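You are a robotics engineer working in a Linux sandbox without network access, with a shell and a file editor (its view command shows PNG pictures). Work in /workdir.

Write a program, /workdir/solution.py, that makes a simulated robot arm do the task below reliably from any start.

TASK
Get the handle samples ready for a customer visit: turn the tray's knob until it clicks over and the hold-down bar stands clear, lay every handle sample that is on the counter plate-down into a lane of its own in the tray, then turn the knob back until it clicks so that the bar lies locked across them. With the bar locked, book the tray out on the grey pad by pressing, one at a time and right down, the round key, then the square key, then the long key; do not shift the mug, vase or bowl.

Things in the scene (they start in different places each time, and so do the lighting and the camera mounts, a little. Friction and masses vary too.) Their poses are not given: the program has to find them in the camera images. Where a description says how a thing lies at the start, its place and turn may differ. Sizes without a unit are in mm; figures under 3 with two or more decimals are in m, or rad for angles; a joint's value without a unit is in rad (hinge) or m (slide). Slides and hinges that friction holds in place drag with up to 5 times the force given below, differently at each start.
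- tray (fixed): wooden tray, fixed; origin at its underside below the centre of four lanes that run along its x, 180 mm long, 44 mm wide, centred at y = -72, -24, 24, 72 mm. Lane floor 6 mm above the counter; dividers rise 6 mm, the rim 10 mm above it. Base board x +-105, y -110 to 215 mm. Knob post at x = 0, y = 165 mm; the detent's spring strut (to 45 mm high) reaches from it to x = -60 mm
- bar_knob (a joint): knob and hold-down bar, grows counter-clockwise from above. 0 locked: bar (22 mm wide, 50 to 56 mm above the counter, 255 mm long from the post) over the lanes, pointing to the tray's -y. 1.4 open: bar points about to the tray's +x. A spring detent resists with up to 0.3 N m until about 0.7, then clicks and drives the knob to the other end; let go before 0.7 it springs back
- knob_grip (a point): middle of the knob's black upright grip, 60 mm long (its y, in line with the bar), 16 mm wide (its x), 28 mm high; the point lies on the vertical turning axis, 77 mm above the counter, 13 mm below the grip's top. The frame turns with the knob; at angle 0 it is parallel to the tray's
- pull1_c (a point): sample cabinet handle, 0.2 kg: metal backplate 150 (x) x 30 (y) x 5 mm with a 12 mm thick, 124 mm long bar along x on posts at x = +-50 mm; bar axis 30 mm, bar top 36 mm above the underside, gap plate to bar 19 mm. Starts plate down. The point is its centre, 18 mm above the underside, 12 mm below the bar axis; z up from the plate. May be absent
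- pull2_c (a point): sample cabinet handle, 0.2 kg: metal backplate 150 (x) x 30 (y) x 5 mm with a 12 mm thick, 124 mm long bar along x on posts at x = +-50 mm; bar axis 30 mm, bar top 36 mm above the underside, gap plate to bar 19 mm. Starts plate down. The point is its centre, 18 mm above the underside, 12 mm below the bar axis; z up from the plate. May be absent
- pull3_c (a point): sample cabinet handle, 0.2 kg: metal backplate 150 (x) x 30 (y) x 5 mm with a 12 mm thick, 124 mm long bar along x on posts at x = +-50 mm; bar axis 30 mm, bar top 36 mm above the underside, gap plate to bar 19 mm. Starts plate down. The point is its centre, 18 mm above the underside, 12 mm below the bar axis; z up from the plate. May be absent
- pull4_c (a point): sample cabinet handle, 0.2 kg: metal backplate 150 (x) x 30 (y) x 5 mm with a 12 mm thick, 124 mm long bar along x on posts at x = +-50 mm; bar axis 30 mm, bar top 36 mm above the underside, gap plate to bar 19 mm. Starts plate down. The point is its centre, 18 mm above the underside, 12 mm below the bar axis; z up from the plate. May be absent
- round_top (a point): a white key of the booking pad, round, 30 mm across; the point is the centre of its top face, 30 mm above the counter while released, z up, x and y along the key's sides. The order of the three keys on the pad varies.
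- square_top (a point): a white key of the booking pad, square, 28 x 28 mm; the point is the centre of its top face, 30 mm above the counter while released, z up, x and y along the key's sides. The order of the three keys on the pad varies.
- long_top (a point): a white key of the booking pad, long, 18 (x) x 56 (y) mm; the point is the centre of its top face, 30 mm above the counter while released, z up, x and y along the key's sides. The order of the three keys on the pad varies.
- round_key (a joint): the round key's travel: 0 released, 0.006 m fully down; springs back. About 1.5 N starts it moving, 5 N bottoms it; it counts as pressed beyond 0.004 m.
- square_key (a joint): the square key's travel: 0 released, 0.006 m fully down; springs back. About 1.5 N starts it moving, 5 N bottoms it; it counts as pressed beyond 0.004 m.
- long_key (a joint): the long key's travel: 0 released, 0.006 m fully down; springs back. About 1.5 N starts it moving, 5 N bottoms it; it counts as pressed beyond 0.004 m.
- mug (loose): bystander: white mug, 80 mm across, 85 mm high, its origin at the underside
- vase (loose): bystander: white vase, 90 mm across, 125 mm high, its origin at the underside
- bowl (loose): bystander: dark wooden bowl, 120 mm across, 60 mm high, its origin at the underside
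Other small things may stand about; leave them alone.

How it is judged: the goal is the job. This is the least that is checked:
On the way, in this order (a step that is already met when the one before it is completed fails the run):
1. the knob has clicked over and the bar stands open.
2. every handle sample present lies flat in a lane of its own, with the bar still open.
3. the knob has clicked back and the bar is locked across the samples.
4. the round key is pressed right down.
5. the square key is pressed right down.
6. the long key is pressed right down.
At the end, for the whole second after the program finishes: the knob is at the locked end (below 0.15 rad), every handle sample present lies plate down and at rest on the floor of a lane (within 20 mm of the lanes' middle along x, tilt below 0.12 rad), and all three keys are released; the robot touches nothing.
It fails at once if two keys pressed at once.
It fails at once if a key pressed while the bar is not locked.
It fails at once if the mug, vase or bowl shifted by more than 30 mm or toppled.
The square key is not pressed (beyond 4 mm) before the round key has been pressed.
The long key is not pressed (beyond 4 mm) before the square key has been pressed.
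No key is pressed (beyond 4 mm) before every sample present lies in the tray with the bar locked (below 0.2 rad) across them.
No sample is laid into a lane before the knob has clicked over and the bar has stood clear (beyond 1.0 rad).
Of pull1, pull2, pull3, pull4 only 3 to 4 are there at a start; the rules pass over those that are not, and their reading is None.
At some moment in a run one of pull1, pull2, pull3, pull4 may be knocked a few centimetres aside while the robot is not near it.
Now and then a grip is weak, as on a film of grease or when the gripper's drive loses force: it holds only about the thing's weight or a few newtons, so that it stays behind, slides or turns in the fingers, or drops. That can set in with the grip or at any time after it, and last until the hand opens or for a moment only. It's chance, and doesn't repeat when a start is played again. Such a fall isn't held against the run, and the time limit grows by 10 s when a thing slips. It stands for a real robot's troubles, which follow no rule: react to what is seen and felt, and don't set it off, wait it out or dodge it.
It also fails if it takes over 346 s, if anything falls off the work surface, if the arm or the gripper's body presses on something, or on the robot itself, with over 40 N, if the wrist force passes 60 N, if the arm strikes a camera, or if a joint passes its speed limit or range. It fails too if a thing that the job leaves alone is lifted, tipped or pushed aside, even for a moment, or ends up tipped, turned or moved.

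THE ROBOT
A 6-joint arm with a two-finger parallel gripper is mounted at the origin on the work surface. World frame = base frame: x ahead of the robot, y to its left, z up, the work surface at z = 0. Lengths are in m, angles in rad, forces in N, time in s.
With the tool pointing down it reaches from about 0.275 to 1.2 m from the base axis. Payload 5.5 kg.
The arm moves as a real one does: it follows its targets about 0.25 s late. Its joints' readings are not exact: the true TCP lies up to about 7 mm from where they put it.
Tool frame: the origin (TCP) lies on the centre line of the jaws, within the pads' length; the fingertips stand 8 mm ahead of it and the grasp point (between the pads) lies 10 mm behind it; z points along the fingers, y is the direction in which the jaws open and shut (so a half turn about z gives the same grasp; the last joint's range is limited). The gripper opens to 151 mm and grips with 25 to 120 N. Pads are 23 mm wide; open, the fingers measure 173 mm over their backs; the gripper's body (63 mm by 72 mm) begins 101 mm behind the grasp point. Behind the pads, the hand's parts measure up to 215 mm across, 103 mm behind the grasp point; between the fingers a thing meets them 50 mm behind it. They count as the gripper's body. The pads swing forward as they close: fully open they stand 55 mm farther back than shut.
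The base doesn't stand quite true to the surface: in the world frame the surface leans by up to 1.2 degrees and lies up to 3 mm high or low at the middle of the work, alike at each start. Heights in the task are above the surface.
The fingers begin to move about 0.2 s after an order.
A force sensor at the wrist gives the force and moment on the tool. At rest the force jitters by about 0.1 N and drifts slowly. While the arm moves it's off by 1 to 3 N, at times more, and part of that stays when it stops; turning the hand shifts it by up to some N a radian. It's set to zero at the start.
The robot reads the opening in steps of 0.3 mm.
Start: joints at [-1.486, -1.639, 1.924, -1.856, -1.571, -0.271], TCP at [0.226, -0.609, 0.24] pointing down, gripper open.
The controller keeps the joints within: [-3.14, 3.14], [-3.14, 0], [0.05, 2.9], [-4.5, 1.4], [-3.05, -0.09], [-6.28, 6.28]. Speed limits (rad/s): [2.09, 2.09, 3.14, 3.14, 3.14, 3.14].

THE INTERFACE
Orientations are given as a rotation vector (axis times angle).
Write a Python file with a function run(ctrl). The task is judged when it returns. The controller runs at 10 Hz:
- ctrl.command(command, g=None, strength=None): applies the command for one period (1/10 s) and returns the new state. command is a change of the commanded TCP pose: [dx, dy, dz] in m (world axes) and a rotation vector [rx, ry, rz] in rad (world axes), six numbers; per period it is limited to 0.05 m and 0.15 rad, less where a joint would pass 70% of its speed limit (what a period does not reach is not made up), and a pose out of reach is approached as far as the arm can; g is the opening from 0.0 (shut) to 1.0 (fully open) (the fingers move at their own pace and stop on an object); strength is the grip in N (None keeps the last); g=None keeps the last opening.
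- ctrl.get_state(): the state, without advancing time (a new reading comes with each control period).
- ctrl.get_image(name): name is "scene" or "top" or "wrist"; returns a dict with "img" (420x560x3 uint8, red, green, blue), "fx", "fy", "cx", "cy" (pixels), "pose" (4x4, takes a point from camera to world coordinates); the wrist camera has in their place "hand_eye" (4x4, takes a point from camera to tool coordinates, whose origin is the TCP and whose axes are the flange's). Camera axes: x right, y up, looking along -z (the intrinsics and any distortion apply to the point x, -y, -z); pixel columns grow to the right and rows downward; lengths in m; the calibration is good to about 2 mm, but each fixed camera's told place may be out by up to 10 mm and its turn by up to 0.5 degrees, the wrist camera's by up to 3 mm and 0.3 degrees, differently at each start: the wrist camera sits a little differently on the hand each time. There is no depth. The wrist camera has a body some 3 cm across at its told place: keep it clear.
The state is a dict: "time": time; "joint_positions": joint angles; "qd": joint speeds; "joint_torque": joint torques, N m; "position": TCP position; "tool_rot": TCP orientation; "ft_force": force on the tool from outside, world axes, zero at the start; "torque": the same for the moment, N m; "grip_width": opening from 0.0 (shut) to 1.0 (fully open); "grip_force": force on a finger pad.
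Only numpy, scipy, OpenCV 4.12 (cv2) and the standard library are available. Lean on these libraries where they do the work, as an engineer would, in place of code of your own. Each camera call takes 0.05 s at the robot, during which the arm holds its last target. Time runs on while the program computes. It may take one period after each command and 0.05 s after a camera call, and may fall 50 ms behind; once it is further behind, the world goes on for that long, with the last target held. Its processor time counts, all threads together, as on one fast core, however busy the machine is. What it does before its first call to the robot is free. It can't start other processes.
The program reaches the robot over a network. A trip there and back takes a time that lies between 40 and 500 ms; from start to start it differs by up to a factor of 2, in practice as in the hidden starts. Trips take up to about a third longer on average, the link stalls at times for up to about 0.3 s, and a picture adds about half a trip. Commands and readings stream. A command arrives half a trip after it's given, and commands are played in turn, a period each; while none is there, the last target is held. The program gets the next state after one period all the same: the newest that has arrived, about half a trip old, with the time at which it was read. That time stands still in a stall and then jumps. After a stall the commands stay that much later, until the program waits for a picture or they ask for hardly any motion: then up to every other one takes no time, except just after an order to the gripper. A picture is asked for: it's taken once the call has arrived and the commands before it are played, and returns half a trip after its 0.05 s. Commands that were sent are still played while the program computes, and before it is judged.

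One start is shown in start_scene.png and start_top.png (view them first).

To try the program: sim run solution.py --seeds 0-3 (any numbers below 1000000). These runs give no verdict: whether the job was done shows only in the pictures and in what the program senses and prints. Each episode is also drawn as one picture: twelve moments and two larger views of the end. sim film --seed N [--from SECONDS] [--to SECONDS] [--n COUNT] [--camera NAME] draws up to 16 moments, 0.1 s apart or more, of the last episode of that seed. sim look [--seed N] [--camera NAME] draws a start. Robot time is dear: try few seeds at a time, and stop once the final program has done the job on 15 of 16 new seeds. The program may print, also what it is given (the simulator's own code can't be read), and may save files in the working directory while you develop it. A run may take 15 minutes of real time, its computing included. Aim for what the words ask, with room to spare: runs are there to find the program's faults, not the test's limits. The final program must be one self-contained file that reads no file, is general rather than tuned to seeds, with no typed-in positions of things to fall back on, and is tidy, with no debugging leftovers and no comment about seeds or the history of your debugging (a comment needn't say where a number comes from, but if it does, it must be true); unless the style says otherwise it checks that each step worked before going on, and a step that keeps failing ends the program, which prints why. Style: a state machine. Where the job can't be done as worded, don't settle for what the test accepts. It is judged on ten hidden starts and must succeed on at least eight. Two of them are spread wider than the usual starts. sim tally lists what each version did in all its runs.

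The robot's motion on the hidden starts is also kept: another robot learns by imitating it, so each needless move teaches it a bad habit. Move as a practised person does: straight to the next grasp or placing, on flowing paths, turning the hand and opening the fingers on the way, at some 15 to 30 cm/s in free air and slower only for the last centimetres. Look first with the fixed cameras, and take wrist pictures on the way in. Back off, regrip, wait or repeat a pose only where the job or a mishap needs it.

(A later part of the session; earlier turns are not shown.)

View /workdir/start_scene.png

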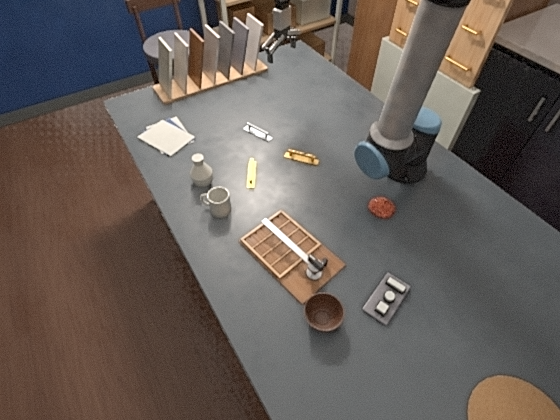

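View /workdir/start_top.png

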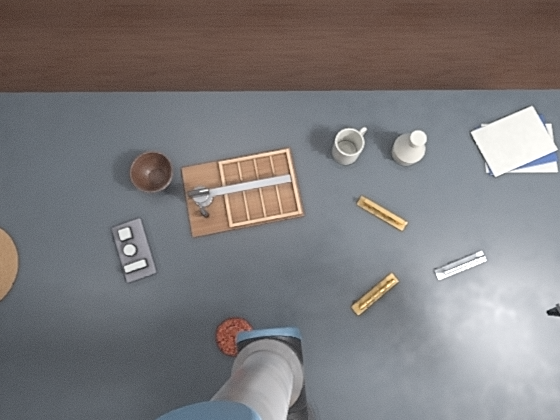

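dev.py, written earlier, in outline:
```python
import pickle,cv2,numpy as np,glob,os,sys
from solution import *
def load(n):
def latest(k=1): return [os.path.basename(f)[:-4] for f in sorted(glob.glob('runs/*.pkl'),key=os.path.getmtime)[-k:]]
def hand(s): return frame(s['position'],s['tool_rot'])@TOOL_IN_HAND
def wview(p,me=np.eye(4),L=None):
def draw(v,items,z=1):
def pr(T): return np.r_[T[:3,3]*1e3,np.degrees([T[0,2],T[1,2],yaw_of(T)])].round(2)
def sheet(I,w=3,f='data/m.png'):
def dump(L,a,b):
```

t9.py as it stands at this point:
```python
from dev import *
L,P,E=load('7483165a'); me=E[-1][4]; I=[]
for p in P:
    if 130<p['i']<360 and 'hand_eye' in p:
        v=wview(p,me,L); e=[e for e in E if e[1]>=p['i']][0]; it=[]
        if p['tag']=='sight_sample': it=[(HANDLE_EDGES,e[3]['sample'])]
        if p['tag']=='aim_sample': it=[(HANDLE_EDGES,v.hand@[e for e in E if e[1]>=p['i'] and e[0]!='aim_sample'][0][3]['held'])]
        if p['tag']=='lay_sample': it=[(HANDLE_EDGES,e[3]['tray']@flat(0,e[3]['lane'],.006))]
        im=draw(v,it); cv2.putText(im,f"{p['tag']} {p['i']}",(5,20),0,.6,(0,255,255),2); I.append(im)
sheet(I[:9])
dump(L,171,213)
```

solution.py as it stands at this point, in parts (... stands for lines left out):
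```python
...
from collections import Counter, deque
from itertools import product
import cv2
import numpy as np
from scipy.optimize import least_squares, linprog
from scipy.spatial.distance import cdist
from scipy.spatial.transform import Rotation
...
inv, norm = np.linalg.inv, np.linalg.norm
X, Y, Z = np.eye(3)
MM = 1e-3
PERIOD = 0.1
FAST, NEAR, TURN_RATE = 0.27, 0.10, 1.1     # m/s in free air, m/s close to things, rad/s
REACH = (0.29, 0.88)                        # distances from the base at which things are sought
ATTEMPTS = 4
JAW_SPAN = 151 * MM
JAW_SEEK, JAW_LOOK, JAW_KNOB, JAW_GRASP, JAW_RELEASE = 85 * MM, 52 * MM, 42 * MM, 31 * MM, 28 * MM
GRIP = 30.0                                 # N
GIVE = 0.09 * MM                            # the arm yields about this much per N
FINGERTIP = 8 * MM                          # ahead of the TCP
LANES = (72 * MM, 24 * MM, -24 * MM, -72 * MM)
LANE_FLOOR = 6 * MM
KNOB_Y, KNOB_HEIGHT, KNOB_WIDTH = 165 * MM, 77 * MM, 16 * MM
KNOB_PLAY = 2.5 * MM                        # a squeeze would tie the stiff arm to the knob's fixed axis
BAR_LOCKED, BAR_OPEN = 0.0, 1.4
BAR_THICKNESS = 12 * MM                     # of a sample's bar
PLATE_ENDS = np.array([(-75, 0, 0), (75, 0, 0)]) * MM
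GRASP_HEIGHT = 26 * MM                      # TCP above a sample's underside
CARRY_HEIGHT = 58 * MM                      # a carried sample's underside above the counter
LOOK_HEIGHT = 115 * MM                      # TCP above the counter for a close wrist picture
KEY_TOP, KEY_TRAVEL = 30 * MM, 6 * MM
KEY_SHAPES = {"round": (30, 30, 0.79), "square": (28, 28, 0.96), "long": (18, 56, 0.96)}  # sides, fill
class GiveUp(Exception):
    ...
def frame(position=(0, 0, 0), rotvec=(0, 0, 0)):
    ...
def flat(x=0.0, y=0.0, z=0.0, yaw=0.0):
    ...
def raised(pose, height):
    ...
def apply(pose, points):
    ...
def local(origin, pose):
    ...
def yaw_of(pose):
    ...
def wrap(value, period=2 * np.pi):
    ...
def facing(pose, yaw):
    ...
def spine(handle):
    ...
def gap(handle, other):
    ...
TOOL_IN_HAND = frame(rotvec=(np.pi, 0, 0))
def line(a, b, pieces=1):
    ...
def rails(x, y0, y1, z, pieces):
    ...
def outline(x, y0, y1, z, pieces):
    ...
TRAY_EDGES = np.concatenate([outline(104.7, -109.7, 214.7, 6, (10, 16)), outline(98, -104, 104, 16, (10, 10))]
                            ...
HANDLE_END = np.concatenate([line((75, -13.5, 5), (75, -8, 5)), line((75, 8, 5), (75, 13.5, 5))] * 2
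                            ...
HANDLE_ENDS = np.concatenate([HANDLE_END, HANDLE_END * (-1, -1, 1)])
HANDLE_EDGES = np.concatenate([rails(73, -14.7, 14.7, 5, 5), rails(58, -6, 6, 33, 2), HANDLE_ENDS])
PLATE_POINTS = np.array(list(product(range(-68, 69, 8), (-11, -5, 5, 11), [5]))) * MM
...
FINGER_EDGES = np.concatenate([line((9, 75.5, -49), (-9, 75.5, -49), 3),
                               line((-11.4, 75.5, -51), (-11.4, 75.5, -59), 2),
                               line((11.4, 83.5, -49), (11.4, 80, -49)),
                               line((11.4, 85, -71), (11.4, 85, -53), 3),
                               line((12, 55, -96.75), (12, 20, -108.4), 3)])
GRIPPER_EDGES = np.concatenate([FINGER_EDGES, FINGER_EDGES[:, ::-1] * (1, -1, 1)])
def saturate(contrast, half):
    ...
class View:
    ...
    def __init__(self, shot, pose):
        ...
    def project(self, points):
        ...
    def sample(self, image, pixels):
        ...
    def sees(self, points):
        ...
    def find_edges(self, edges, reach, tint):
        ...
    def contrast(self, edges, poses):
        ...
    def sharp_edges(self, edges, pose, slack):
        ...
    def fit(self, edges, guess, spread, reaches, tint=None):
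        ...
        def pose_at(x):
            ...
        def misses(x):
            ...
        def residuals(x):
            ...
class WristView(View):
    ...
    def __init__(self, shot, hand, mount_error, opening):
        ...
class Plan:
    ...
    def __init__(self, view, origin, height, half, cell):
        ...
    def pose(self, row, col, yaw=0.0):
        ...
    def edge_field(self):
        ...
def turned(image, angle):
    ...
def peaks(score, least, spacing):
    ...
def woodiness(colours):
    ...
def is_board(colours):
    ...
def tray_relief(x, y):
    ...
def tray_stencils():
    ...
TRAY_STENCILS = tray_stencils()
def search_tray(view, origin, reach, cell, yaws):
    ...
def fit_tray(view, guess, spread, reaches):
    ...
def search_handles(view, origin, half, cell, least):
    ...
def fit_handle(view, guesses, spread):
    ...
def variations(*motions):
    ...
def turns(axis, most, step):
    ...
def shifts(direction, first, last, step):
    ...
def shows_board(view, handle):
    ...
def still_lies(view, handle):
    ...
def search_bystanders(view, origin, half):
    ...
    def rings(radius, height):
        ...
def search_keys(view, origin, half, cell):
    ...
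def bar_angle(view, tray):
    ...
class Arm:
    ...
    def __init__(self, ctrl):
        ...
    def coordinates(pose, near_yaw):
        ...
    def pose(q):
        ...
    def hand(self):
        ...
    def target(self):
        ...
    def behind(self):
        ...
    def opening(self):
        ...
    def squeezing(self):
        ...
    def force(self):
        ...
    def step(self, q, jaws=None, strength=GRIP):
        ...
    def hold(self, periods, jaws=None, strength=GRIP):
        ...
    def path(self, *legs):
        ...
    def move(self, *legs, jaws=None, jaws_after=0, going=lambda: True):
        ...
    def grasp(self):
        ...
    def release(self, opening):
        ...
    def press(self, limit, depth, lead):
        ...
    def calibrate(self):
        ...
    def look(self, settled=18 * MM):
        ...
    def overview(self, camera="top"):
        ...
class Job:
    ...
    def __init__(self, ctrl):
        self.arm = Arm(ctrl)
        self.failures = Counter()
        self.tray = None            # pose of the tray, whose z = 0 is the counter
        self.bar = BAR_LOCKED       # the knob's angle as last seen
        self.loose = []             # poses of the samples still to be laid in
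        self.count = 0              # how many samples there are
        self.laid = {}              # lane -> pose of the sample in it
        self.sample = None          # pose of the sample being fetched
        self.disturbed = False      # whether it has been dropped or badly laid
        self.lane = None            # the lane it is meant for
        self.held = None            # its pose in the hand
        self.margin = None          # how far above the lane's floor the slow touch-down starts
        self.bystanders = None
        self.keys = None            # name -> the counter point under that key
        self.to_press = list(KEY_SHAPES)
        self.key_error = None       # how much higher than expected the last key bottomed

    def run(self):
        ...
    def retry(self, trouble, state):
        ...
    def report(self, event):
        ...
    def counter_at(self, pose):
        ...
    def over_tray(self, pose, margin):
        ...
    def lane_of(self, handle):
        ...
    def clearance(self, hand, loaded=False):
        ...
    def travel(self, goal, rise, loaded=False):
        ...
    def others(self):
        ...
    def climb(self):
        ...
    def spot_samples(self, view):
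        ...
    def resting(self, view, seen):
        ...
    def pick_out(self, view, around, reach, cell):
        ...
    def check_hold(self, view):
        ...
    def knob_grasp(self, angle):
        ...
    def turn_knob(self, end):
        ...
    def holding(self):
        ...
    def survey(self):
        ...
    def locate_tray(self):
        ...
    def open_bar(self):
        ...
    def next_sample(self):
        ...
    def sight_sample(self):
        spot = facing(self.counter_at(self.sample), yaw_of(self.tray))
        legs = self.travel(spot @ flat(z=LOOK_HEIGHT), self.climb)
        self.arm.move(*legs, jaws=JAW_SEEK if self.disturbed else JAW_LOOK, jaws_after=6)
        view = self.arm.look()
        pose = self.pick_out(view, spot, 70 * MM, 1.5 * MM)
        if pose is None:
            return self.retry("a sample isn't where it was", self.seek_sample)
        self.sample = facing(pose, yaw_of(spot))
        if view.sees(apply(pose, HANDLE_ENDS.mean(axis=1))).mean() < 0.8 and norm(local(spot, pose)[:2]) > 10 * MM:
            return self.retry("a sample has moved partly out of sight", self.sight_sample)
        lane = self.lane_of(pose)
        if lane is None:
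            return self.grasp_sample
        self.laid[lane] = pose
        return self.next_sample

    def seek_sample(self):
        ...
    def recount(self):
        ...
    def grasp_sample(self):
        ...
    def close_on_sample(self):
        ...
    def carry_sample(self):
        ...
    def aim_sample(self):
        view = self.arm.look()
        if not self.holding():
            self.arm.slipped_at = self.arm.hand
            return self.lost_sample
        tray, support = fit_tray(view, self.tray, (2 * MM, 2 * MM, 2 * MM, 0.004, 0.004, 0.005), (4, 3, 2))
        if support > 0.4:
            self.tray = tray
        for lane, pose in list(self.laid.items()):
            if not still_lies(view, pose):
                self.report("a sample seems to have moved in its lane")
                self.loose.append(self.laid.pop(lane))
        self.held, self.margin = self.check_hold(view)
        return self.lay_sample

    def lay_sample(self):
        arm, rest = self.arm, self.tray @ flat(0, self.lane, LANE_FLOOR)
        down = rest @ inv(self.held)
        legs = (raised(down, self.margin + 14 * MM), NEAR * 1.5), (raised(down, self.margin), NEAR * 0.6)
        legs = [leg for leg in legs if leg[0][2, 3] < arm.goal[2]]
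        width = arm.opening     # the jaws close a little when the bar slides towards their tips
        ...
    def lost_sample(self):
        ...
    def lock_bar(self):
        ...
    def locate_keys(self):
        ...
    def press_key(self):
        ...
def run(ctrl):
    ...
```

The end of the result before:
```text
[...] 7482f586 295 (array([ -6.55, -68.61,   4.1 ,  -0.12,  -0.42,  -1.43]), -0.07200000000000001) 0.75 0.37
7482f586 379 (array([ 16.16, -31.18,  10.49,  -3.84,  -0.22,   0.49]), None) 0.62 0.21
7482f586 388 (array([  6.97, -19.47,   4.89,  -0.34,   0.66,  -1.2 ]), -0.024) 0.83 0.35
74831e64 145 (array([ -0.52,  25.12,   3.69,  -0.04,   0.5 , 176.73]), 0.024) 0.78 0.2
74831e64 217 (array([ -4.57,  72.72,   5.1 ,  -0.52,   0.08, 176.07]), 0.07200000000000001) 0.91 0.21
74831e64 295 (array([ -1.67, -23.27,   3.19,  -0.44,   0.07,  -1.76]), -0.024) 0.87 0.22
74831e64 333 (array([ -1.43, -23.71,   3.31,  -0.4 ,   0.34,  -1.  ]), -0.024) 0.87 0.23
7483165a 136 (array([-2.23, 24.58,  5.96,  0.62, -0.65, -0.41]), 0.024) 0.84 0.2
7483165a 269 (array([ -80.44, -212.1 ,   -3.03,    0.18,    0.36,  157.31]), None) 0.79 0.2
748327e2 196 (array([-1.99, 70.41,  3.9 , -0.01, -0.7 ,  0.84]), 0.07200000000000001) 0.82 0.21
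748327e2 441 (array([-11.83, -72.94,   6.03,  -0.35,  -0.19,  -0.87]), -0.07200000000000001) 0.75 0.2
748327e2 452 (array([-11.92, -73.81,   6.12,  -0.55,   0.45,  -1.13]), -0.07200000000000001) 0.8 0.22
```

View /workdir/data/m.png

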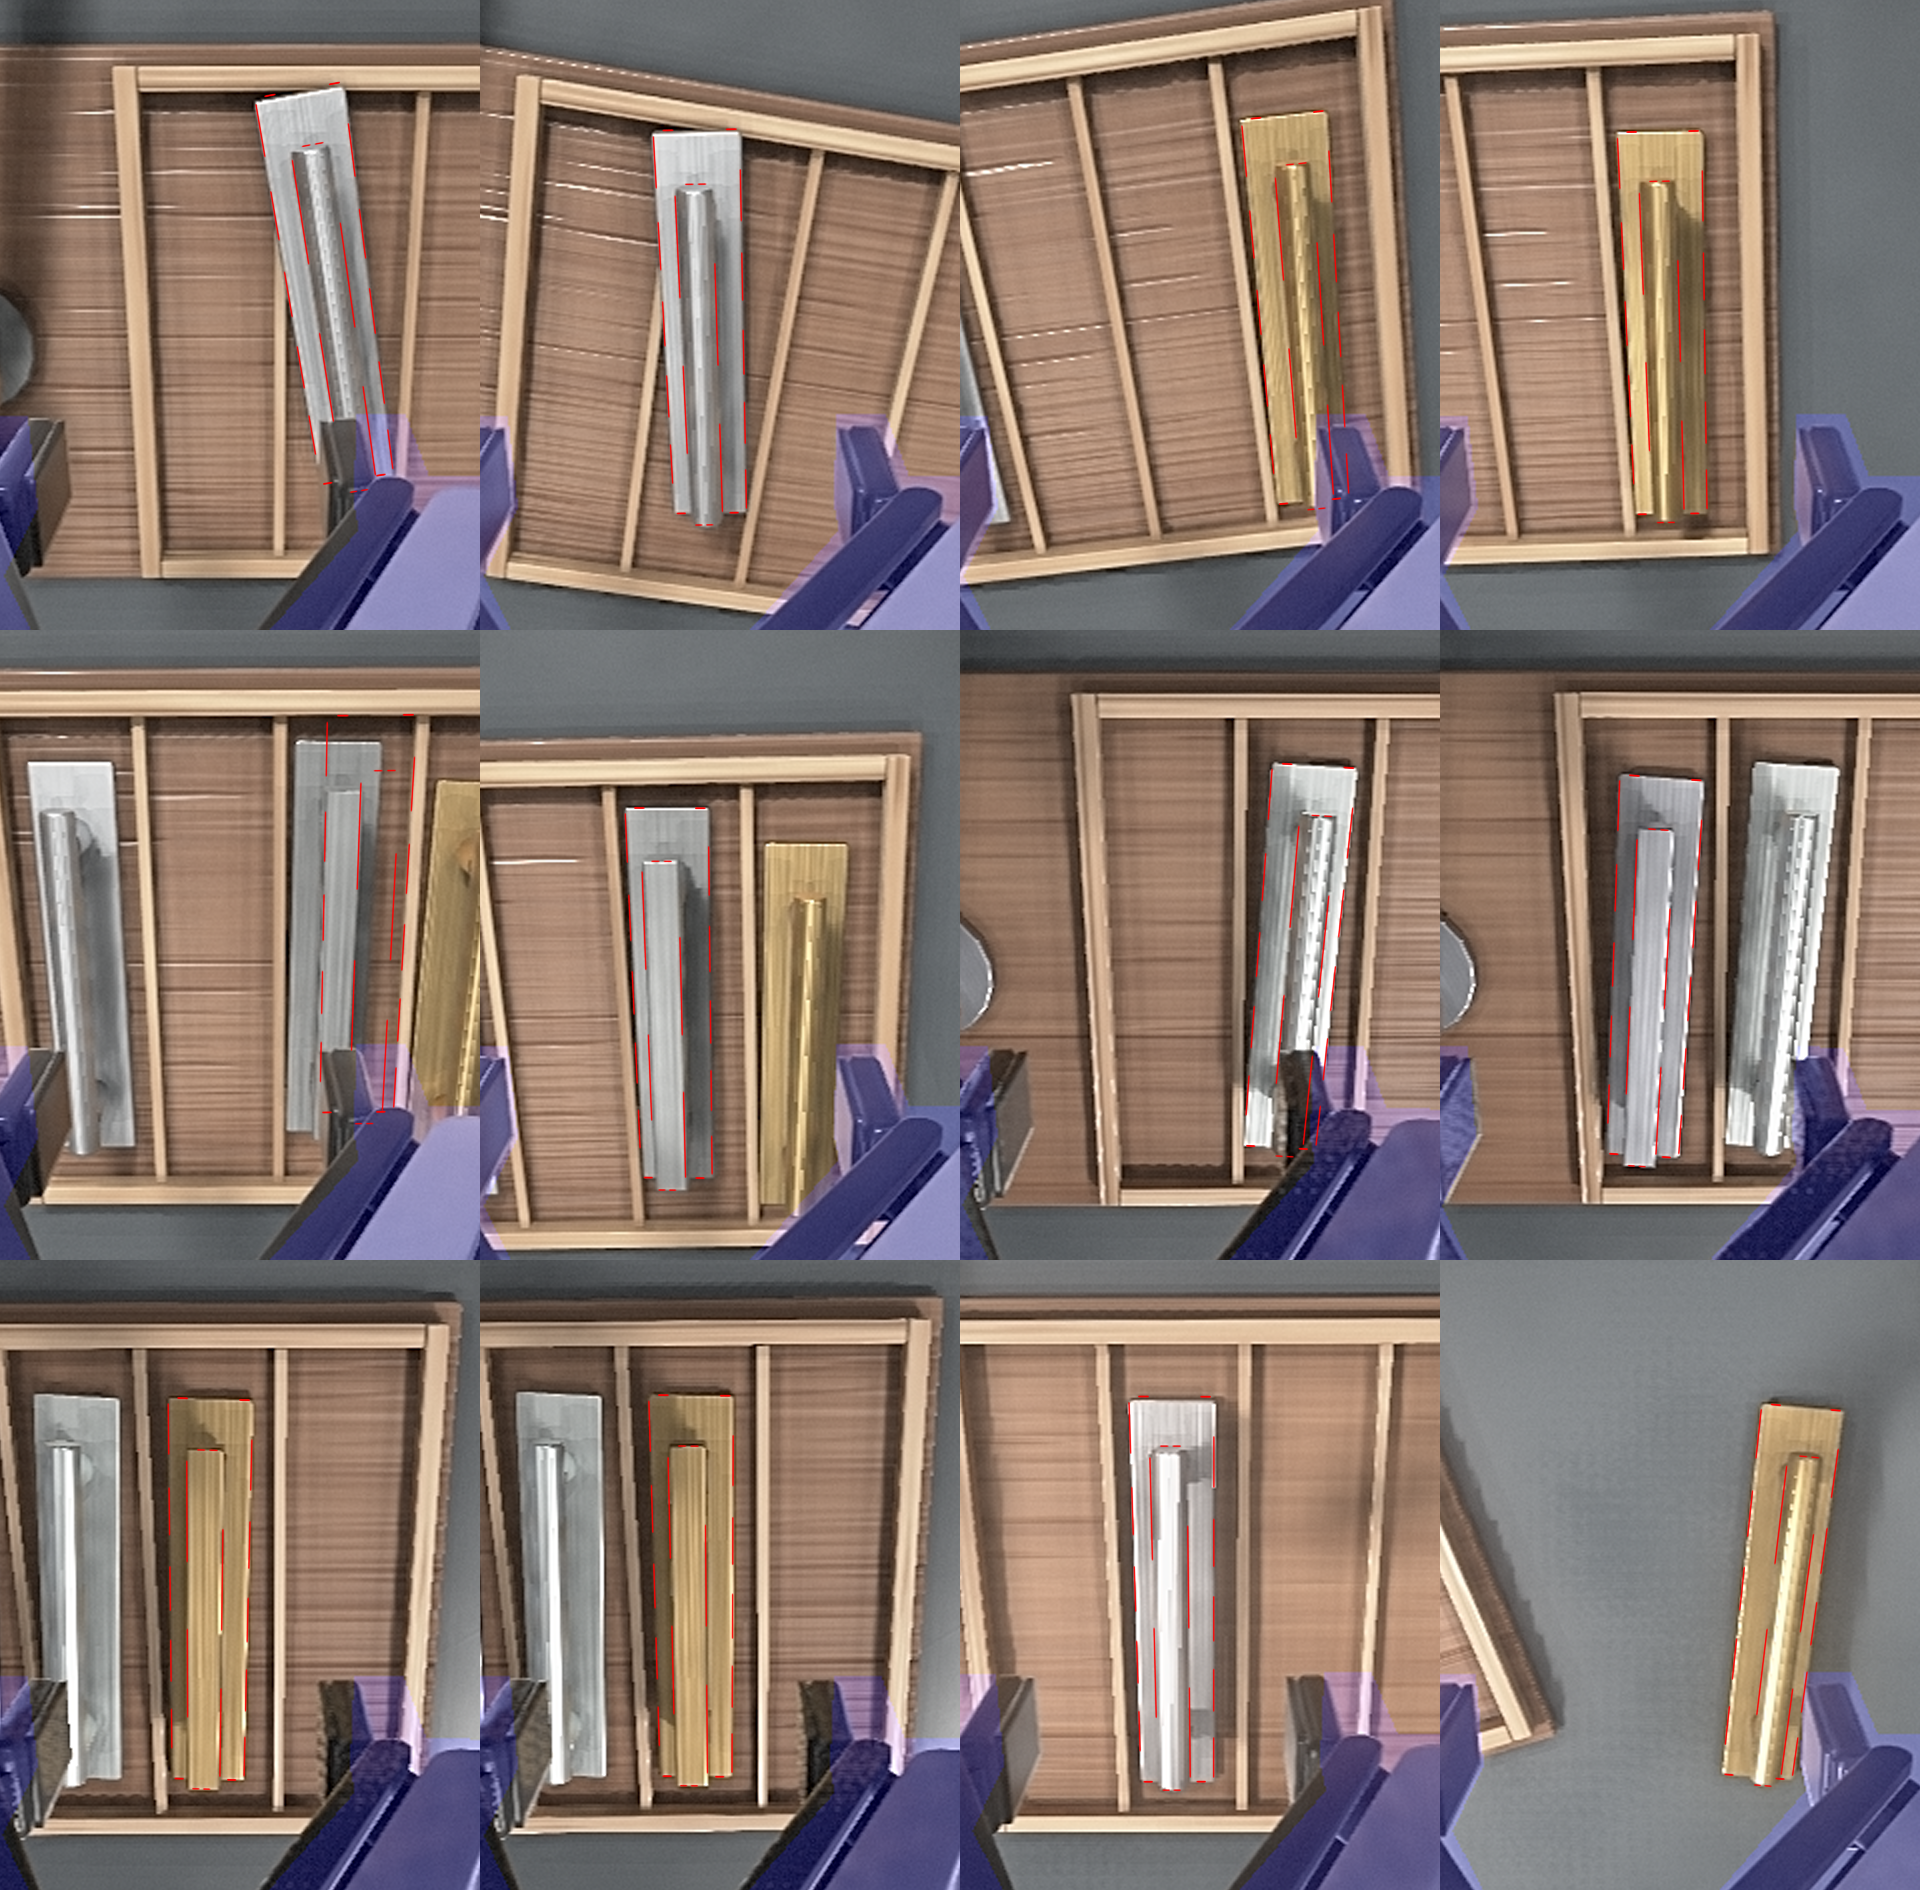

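```bash
cd /workdir && python - <<'E'
s=open('solution.py').read()
def rep(a,b):
    global s
    assert s.count(a)==1,(a,s.count(a)); s=s.replace(a,b)
rep('''        if view.sees(apply(pose, HANDLE_ENDS.mean(axis=1))).mean() < 0.8 and norm(local(spot, pose)[:2]) > 10 * MM:
            return self.retry("a sample has moved partly out of sight", self.sight_sample)
''','''        plain = (view.sees(apply(pose, HANDLE_ENDS.mean(axis=1))).mean() >= 0.8
                 and view.contrast(HANDLE_EDGES, pose[None])[0] > 0.7)
        if not plain and norm(local(spot, pose)[:2]) > 10 * MM:
            return self.retry("a sample has moved out of plain view", self.sight_sample)
''')
rep('''        self.tray = None            # pose''','''        self.tray = None            # pose''')
open('solution.py','w').write(s)
E
cat > hook_knob.py <<'E'

_S=dict(done=set())
def _HOOK(s,c,g,f):
    # test only: the jaws stay too wide at the first turn each way; one sample's place is 110 mm out
    if s.tag in('open_bar','lock_bar') and f==60 and s.tag not in _S['done']:
        _S['done'].add(s.tag); g=45/151
    if s.tag=='lay_sample' and 'moved' not in _S['done']:
        _S['done'].add('moved'); s.job.loose[0]=flat(-.03,-.1)@s.job.loose[0]
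    return c,g,f
E
cat solution.py harness.py hook_knob.py > trial.py; sim run trial.py --seeds 11-12; OMP_NUM_THREADS=1 python ana.py 2
```

```text
seed 11: ran (78.21 s, 1.93 s of it while the program computed)
  peaks (forces smoothed over 0.04 s; joint_speed as a share of its limit): {'wrist_N': 22.47, 'joint_speed': 0.35}
  printed:
    log 7695c578
    11.5 s: the bar didn't open
    34.4 s: a sample seems to have moved in its lane
    42.6 s: a sample isn't where it was
    60.6 s: the bar didn't lock
    The samples are locked in the tray and it is booked out.
seed 12: ran (91.1 s, 1.84 s of it while the program computed)
  peaks (forces smoothed over 0.04 s; joint_speed as a share of its limit): {'wrist_N': 27.89, 'joint_speed': 0.35}
  printed:
    log 7695c542
    12.1 s: the bar didn't open
    20.1 s: a sample isn't where it was
    35.9 s: a sample isn't where it was
    54.0 s: a sample slipped out of the fingers
    71.7 s: the bar didn't lock
    The samples are locked in the tray and it is booked out.
seed 11 drawn, picture: /workdir/pics/film_47_11.png
seed 12 drawn, picture: /workdir/pics/film_47_12.png
2 run
===== 7695c578 76.7 s pics 24
survey             0 1.7s F2
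locate_tray        0 4.3s F3 [473.21  19.99   7.41   0.4   -0.43 -10.81] [13.24  0.48] 0.71 [-1.67  0.8   0.7 ]
open_bar          40 5.6s F11 -0.009999999999999988
open_bar          90 4.9s F7 1.3800000000000001
sight_sample     136 2.7s F3 [ 457.28 -143.72    3.04    0.36   -0.44   -6.01] [ 0.54  4.26 -3.25] 0.87
close_on_sample  169 0.7s F11
carry_sample     176 1.6s F11
aim_sample       192 0.5s F2 [  0.     0.   -26.19   0.     0.     0.  ] 0.64 m1.3 [] empty [(1.0, 52), (1.0, 52), (1.0, 72)]
lay_sample       194 3.2s F16 touch -1.7 (0.0, 69)
sight_sample     223 3.3s F3 [ 413.58 -470.13    1.59    0.08   -0.36   25.68] [-6.71 -2.87 -2.56] 0.85
close_on_sample  263 0.7s F9
carry_sample     270 2.6s F9
aim_sample       296 0.5s F3 [  0.     0.   -26.13   0.     0.     0.  ] 0.57 m1.3 [(0.25, 52)] empty [(1.0, 69), (1.0, 52)]
lay_sample       298 3.2s F14 touch -0.7 (0.01, 69)
sight_sample     326 1.9s F2 [490.11  46.3   11.97  -0.54  -0.18 -11.41] [11.71  7.02 -0.92] 0.75
sight_sample     339 3.2s F3 [ 535.77 -484.54    3.73    0.4    -0.43  117.  ] [0. 0. 0.] 0.01
seek_sample      365 1.6s F3
sight_sample     377 1.9s F3 [ 563.92 -390.53    1.93   -0.04   -0.16  -64.31] [0.42 0.57 0.69] 0.95
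close_on_sample  403 0.7s F8
carry_sample     410 2.2s F8
aim_sample       432 0.6s F3 [  0.     0.   -25.87   0.     0.     0.  ] 0.62 m1.3 [(0.0, 52), (0.12, 72)] empty [(1.0, 72)]
lay_sample       435 3.3s F12 touch -1.6 (0.0, 69)
lock_bar         464 6.5s F16 0.8400000000000002
lock_bar         523 3.8s F15 0.020000000000000014
locate_keys      558 2.2s F4 span 96.6
press_key        574 3.4s F24 0.2
press_key        608 2.9s F24 0.4
press_key        637 3.9s F21 0.8
===== 7695c542 89.5 s pics 24
survey             0 1.7s F2
locate_tray        0 4.4s F3 [425.56  43.07   8.11   0.27  -0.62  -7.54] [ 2.21 -6.77] 0.71 [ 1.31 -0.47 -1.17]
open_bar          40 6.0s F14 -0.009999999999999988
open_bar          91 5.0s F16 1.4000000000000001
sight_sample     137 3.1s F3 [ 597.23 -164.33    5.07    0.27   -0.62  150.  ] [0. 0. 0.] 0.0
seek_sample      163 1.8s F3
sight_sample     176 1.8s F2 [ 668.38 -156.5     3.17    0.22   -0.62  -35.65] [-0.04 -0.17 -0.5 ] 0.82
close_on_sample  201 0.8s F10
carry_sample     209 2.1s F10
aim_sample       230 0.7s F3 [ 30.     0.   -26.41   0.     0.     0.  ] 0.62 m1.3 [] empty [(1.0, 64), (1.0, 66), (1.0, 72)]
lay_sample       233 4.2s F15 touch -2.8 (0.06, 72)
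sight_sample     271 3.1s F3 [ 384.73 -359.32    4.9     0.27   -0.62  117.  ] [ 0. -0.  0.] 0.0
seek_sample      298 2.1s F2
sight_sample     313 1.9s F3 [ 413.85 -258.94    4.      0.02   -0.56  -61.94] [ 0.67 -0.25  0.85] 0.85
close_on_sample  339 0.7s F40
carry_sample     346 1.9s F13
aim_sample       365 0.7s F3 [  0.     0.   -26.01   0.     0.     0.  ] 0.68 m1.3 [(0.02, 52)] empty [(1.0, 67), (1.0, 53)]
lay_sample       368 3.3s F15 touch -1.0 (0.0, 69)
sight_sample     397 3.3s F3 [ 542.87 -420.97    2.51   -0.06   -0.34   -3.07] [-0.87  4.13 -0.04] 0.89
close_on_sample  436 0.7s F20
carry_sample     443 1.1s F9
lost_sample      454 0.1s F1
sight_sample     455 1.9s F2 [ 543.35 -421.09    2.7    -0.04   -0.59   -3.13] [  0.46  -0.35 -19.23] 0.91
close_on_sample  479 0.7s F10
carry_sample     486 2.4s F10
aim_sample       510 0.7s F3 [  0.     0.   -26.26   0.     0.     0.  ] 0.77 m1.3 [(0.03, 67), (0.0, 52)] empty [(1.0, 70)]
lay_sample       513 3.8s F17 touch -2.5 (0.0, 69)
lock_bar         547 7.0s F18 1.4200000000000002
lock_bar         609 5.1s F12 1.1102230246251566e-17
locate_keys      654 2.1s F3 span 95.9
press_key        671 3.9s F28 -0.9
press_key        710 2.7s F28 -1.1
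press_key        737 4.0s F28 -1.2
```

```bash
cd /workdir && cat > t9.py <<'E'
from dev import *
L,P,E=load('7695c542'); me=E[-1][4]; I=[]
dump(L,336,354); dump(L,436,456)
for p in P:
    if p['i']>160 and p['tag'] in('sight_sample','seek_sample'):
        v=wview(p,me,L); e=[e for e in E if e[1]>=p['i']][0]
        im=draw(v,[(HANDLE_EDGES,e[3]['sample'])]); cv2.putText(im,f"{p['tag']} {p['i']}",(5,20),0,.6,(0,255,255),2); I.append(im)
sheet(I[:9])
E
OMP_NUM_THREADS=1 python t9.py; sim tally | tail -2
```

View /workdir/data/m.png

```text
336 40.83 [ 413.86 -259.23   33.24] -1.08 [ 0.31 -0.66 53.24] [-1.3 -0.2 -0. ] tz 0.02 w 31.0 f 0.0 
337 40.93 [ 413.86 -259.2    30.6 ] -1.08 [ 0.26 -0.64 42.33] [-1.   0.  -0.4] tz 0.01 w 31.0 f 0.0 
338 41.04 [ 413.86 -259.19   30.  ] -1.08 [ 0.21 -0.53 30.44] [ 0.4  0.6 -0.3] tz 0.01 w 31.0 f 0.0 
339 41.15 [ 413.86 -259.19   30.  ] -1.08 [ 0.16 -0.38 19.69] [-0.3  0.5  0.1] tz 0.01 w 31.0 f 0.0 
340 41.26 [ 413.86 -259.19   30.  ] -1.08 [ 0.05 -0.18 11.28] [-0.6 -0.1 -0.4] tz 0.01 w 31.0 f 0.0 0.0
341 41.35 [ 413.86 -259.19   30.  ] -1.08 [-0.01 -0.05  6.42] [-1.   0.4  0.5] tz 0.00 w 31.0 f 0.0 
342 41.43 [ 413.86 -259.19   30.  ] -1.08 [-0.04 -0.02  3.64] [-0.5  0.4 -0.1] tz 0.02 w 31.0 f 0.0 
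343 41.57 [ 413.86 -259.19   30.  ] -1.08 [-0.04  0.    1.37] [-0.9  0.1 -0.3] tz 0.01 w 31.0 f 0.0 
344 41.65 [ 413.86 -259.19   30.  ] -1.08 [-0.03  0.01  0.74] [-1.   0.2 -0. ] tz 0.01 w 27.1 f 0.0 
345 41.76 [ 413.86 -259.19   30.  ] -1.08 [-0.02 -0.07  0.38] [-11.5  10.5  36.9] tz 0.04 w 10.3 f 27.6 
346 41.85 [ 413.86 -259.19   31.12] -1.08 [ 0.28 -0.38 -0.53] [-3.   2.7 11.7] tz 0.02 w 10.1 f 32.2 
347 41.95 [ 413.86 -259.19   35.62] -1.08 [ 0.32 -0.43 -5.06] [-2.8  2.6 11.9] tz 0.02 w 10.1 f 32.2 
348 42.02 [ 413.86 -259.19   44.62] -1.08 [  0.34  -0.47 -14.03] [-3.   2.5 12.1] tz 0.01 w 10.1 f 32.3 
349 42.16 [ 413.86 -259.19   57.  ] -1.08 [  0.33  -0.44 -26.36] [-0.1 -0.8  2.8] tz 0.02 w 10.1 f 31.1 
350 42.26 [ 413.9  -257.61   69.68] -1.08 [ -0.13  -1.51 -38.63] [-1.4  0.3 -2.9] tz 0.01 w 10.1 f 30.4 
351 42.35 [ 414.1  -250.62   79.57] -1.05 [ -0.44  -8.33 -46.14] [-1.2  0.  -1.5] tz 0.01 w 10.1 f 30.3 
352 42.46 [ 414.52 -235.29   85.16] -1.0 [ -0.87 -23.67 -45.6 ] [-1.2 -0.2 -2.6] tz -0.00 w 10.1 f 30.3 
353 42.57 [ 415.15 -212.55   86.92] -0.92 [ -1.37 -46.31 -37.79] [-1.1  1.3 -1.5] tz 0.01 w 10.1 f 30.3 
436 52.23 [ 542.84 -421.13   28.51] -0.05 [ 0.03 -0.06 21.64] [-0.6 -0.6  1. ] tz 0.02 w 31.0 f 0.0 
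437 52.33 [ 542.84 -421.13   28.51] -0.05 [-0.   -0.02 13.25] [-0.6 -0.4 -0.5] tz 0.01 w 31.0 f 0.0 0.0
438 52.42 [ 542.84 -421.13   28.51] -0.05 [-0.06  0.04  7.27] [-0.  -0.4 -0.5] tz 0.01 w 31.0 f 0.0 
439 52.55 [ 542.84 -421.13   28.51] -0.05 [-0.06  0.06  3.08] [-0.4  0.4  0. ] tz 0.02 w 31.0 f 0.0 
440 52.65 [ 542.84 -421.13   28.51] -0.05 [-0.05  0.04  1.48] [-0.7  0.1  0.6] tz 0.02 w 31.0 f 0.0 
441 52.74 [ 542.84 -421.13   28.51] -0.05 [-0.04  0.04  0.73] [-0.3  0.   0.1] tz 0.01 w 26.0 f 0.0 
442 52.85 [ 542.84 -421.13   28.51] -0.05 [ 0.   -0.05  0.42] [-5.3  4.8 18.7] tz 0.05 w 9.5 f 30.6 
443 52.90 [ 542.84 -421.13   29.64] -0.05 [ 0.23 -0.33 -0.45] [-2.   1.5  8.5] tz 0.03 w 9.5 f 30.6 
444 53.05 [ 542.84 -421.13   34.14] -0.05 [ 0.25 -0.34 -5.09] [-0.2  0.   4.4] tz 0.04 w 9.5 f 30.5 
445 53.14 [ 542.84 -421.13   43.14] -0.05 [  0.07  -0.18 -14.43] [-0.3 -0.6  0.7] tz 0.02 w 11.5 f 5.5 
446 53.20 [ 542.84 -421.13   55.51] -0.05 [  0.07  -0.14 -26.8 ] [-0.5 -0.7  0.2] tz 0.01 w 11.5 f 5.4 
447 53.35 [ 542.35 -419.62   68.21] -0.05 [  0.39  -1.44 -38.55] [-0.8 -0.7 -0.4] tz 0.02 w 11.5 f 5.1 
448 53.45 [ 540.19 -412.97   78.17] -0.06 [  2.52  -8.09 -45.43] [-0.8 -0.4 -1.9] tz 0.02 w 11.5 f 4.8 
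449 53.55 [ 535.45 -398.38   83.9 ] -0.06 [  7.25 -22.67 -45.1 ] [-1.6 -0.8 -0.9] tz 0.02 w 11.5 f 4.2 
450 53.65 [ 528.42 -376.75   85.87] -0.06 [ 14.44 -44.24 -37.93] [-0.9 -1.   0.9] tz 0.01 w 2.2 f 0.0 
451 53.71 [ 523.5  -361.6    87.25] -0.07 [ 19.16 -58.83 -33.33] [-0.6 -0.2 -0.2] tz 0.03 w 0.0 f 0.0 
452 53.83 [ 520.79 -353.27   88.01] -0.07 [ 20.64 -63.25 -22.09] [ 0.6 -1.5  1.2] tz -0.01 w 0.0 f 0.0 
453 53.94 [ 519.71 -349.94   88.31] -0.07 [ 18.4  -56.06 -12.77] [ 0.1 -1.3 -0.1] tz 0.01 w 0.0 f 0.0 
454 54.03 [ 519.71 -349.94   88.31] -0.07 [ 14.31 -43.18  -7.76] [ 0.6 -0.3  0.9] tz 0.01 w 0.0 f 0.0 0.34437086092715236
455 54.15 [ 519.71 -349.94   89.44] -0.07 [  8.88 -26.41  -4.94] [-0.2  0.3 -0.4] tz 0.01 w -0.0 f 0.0 
version 12, trial.py: 2 runs, on seeds 11-12; peak wrist force 28 N, highest fall 0 mm, largest shift of a thing to be left alone 16 mm
The program as it stands hasn't run.
```

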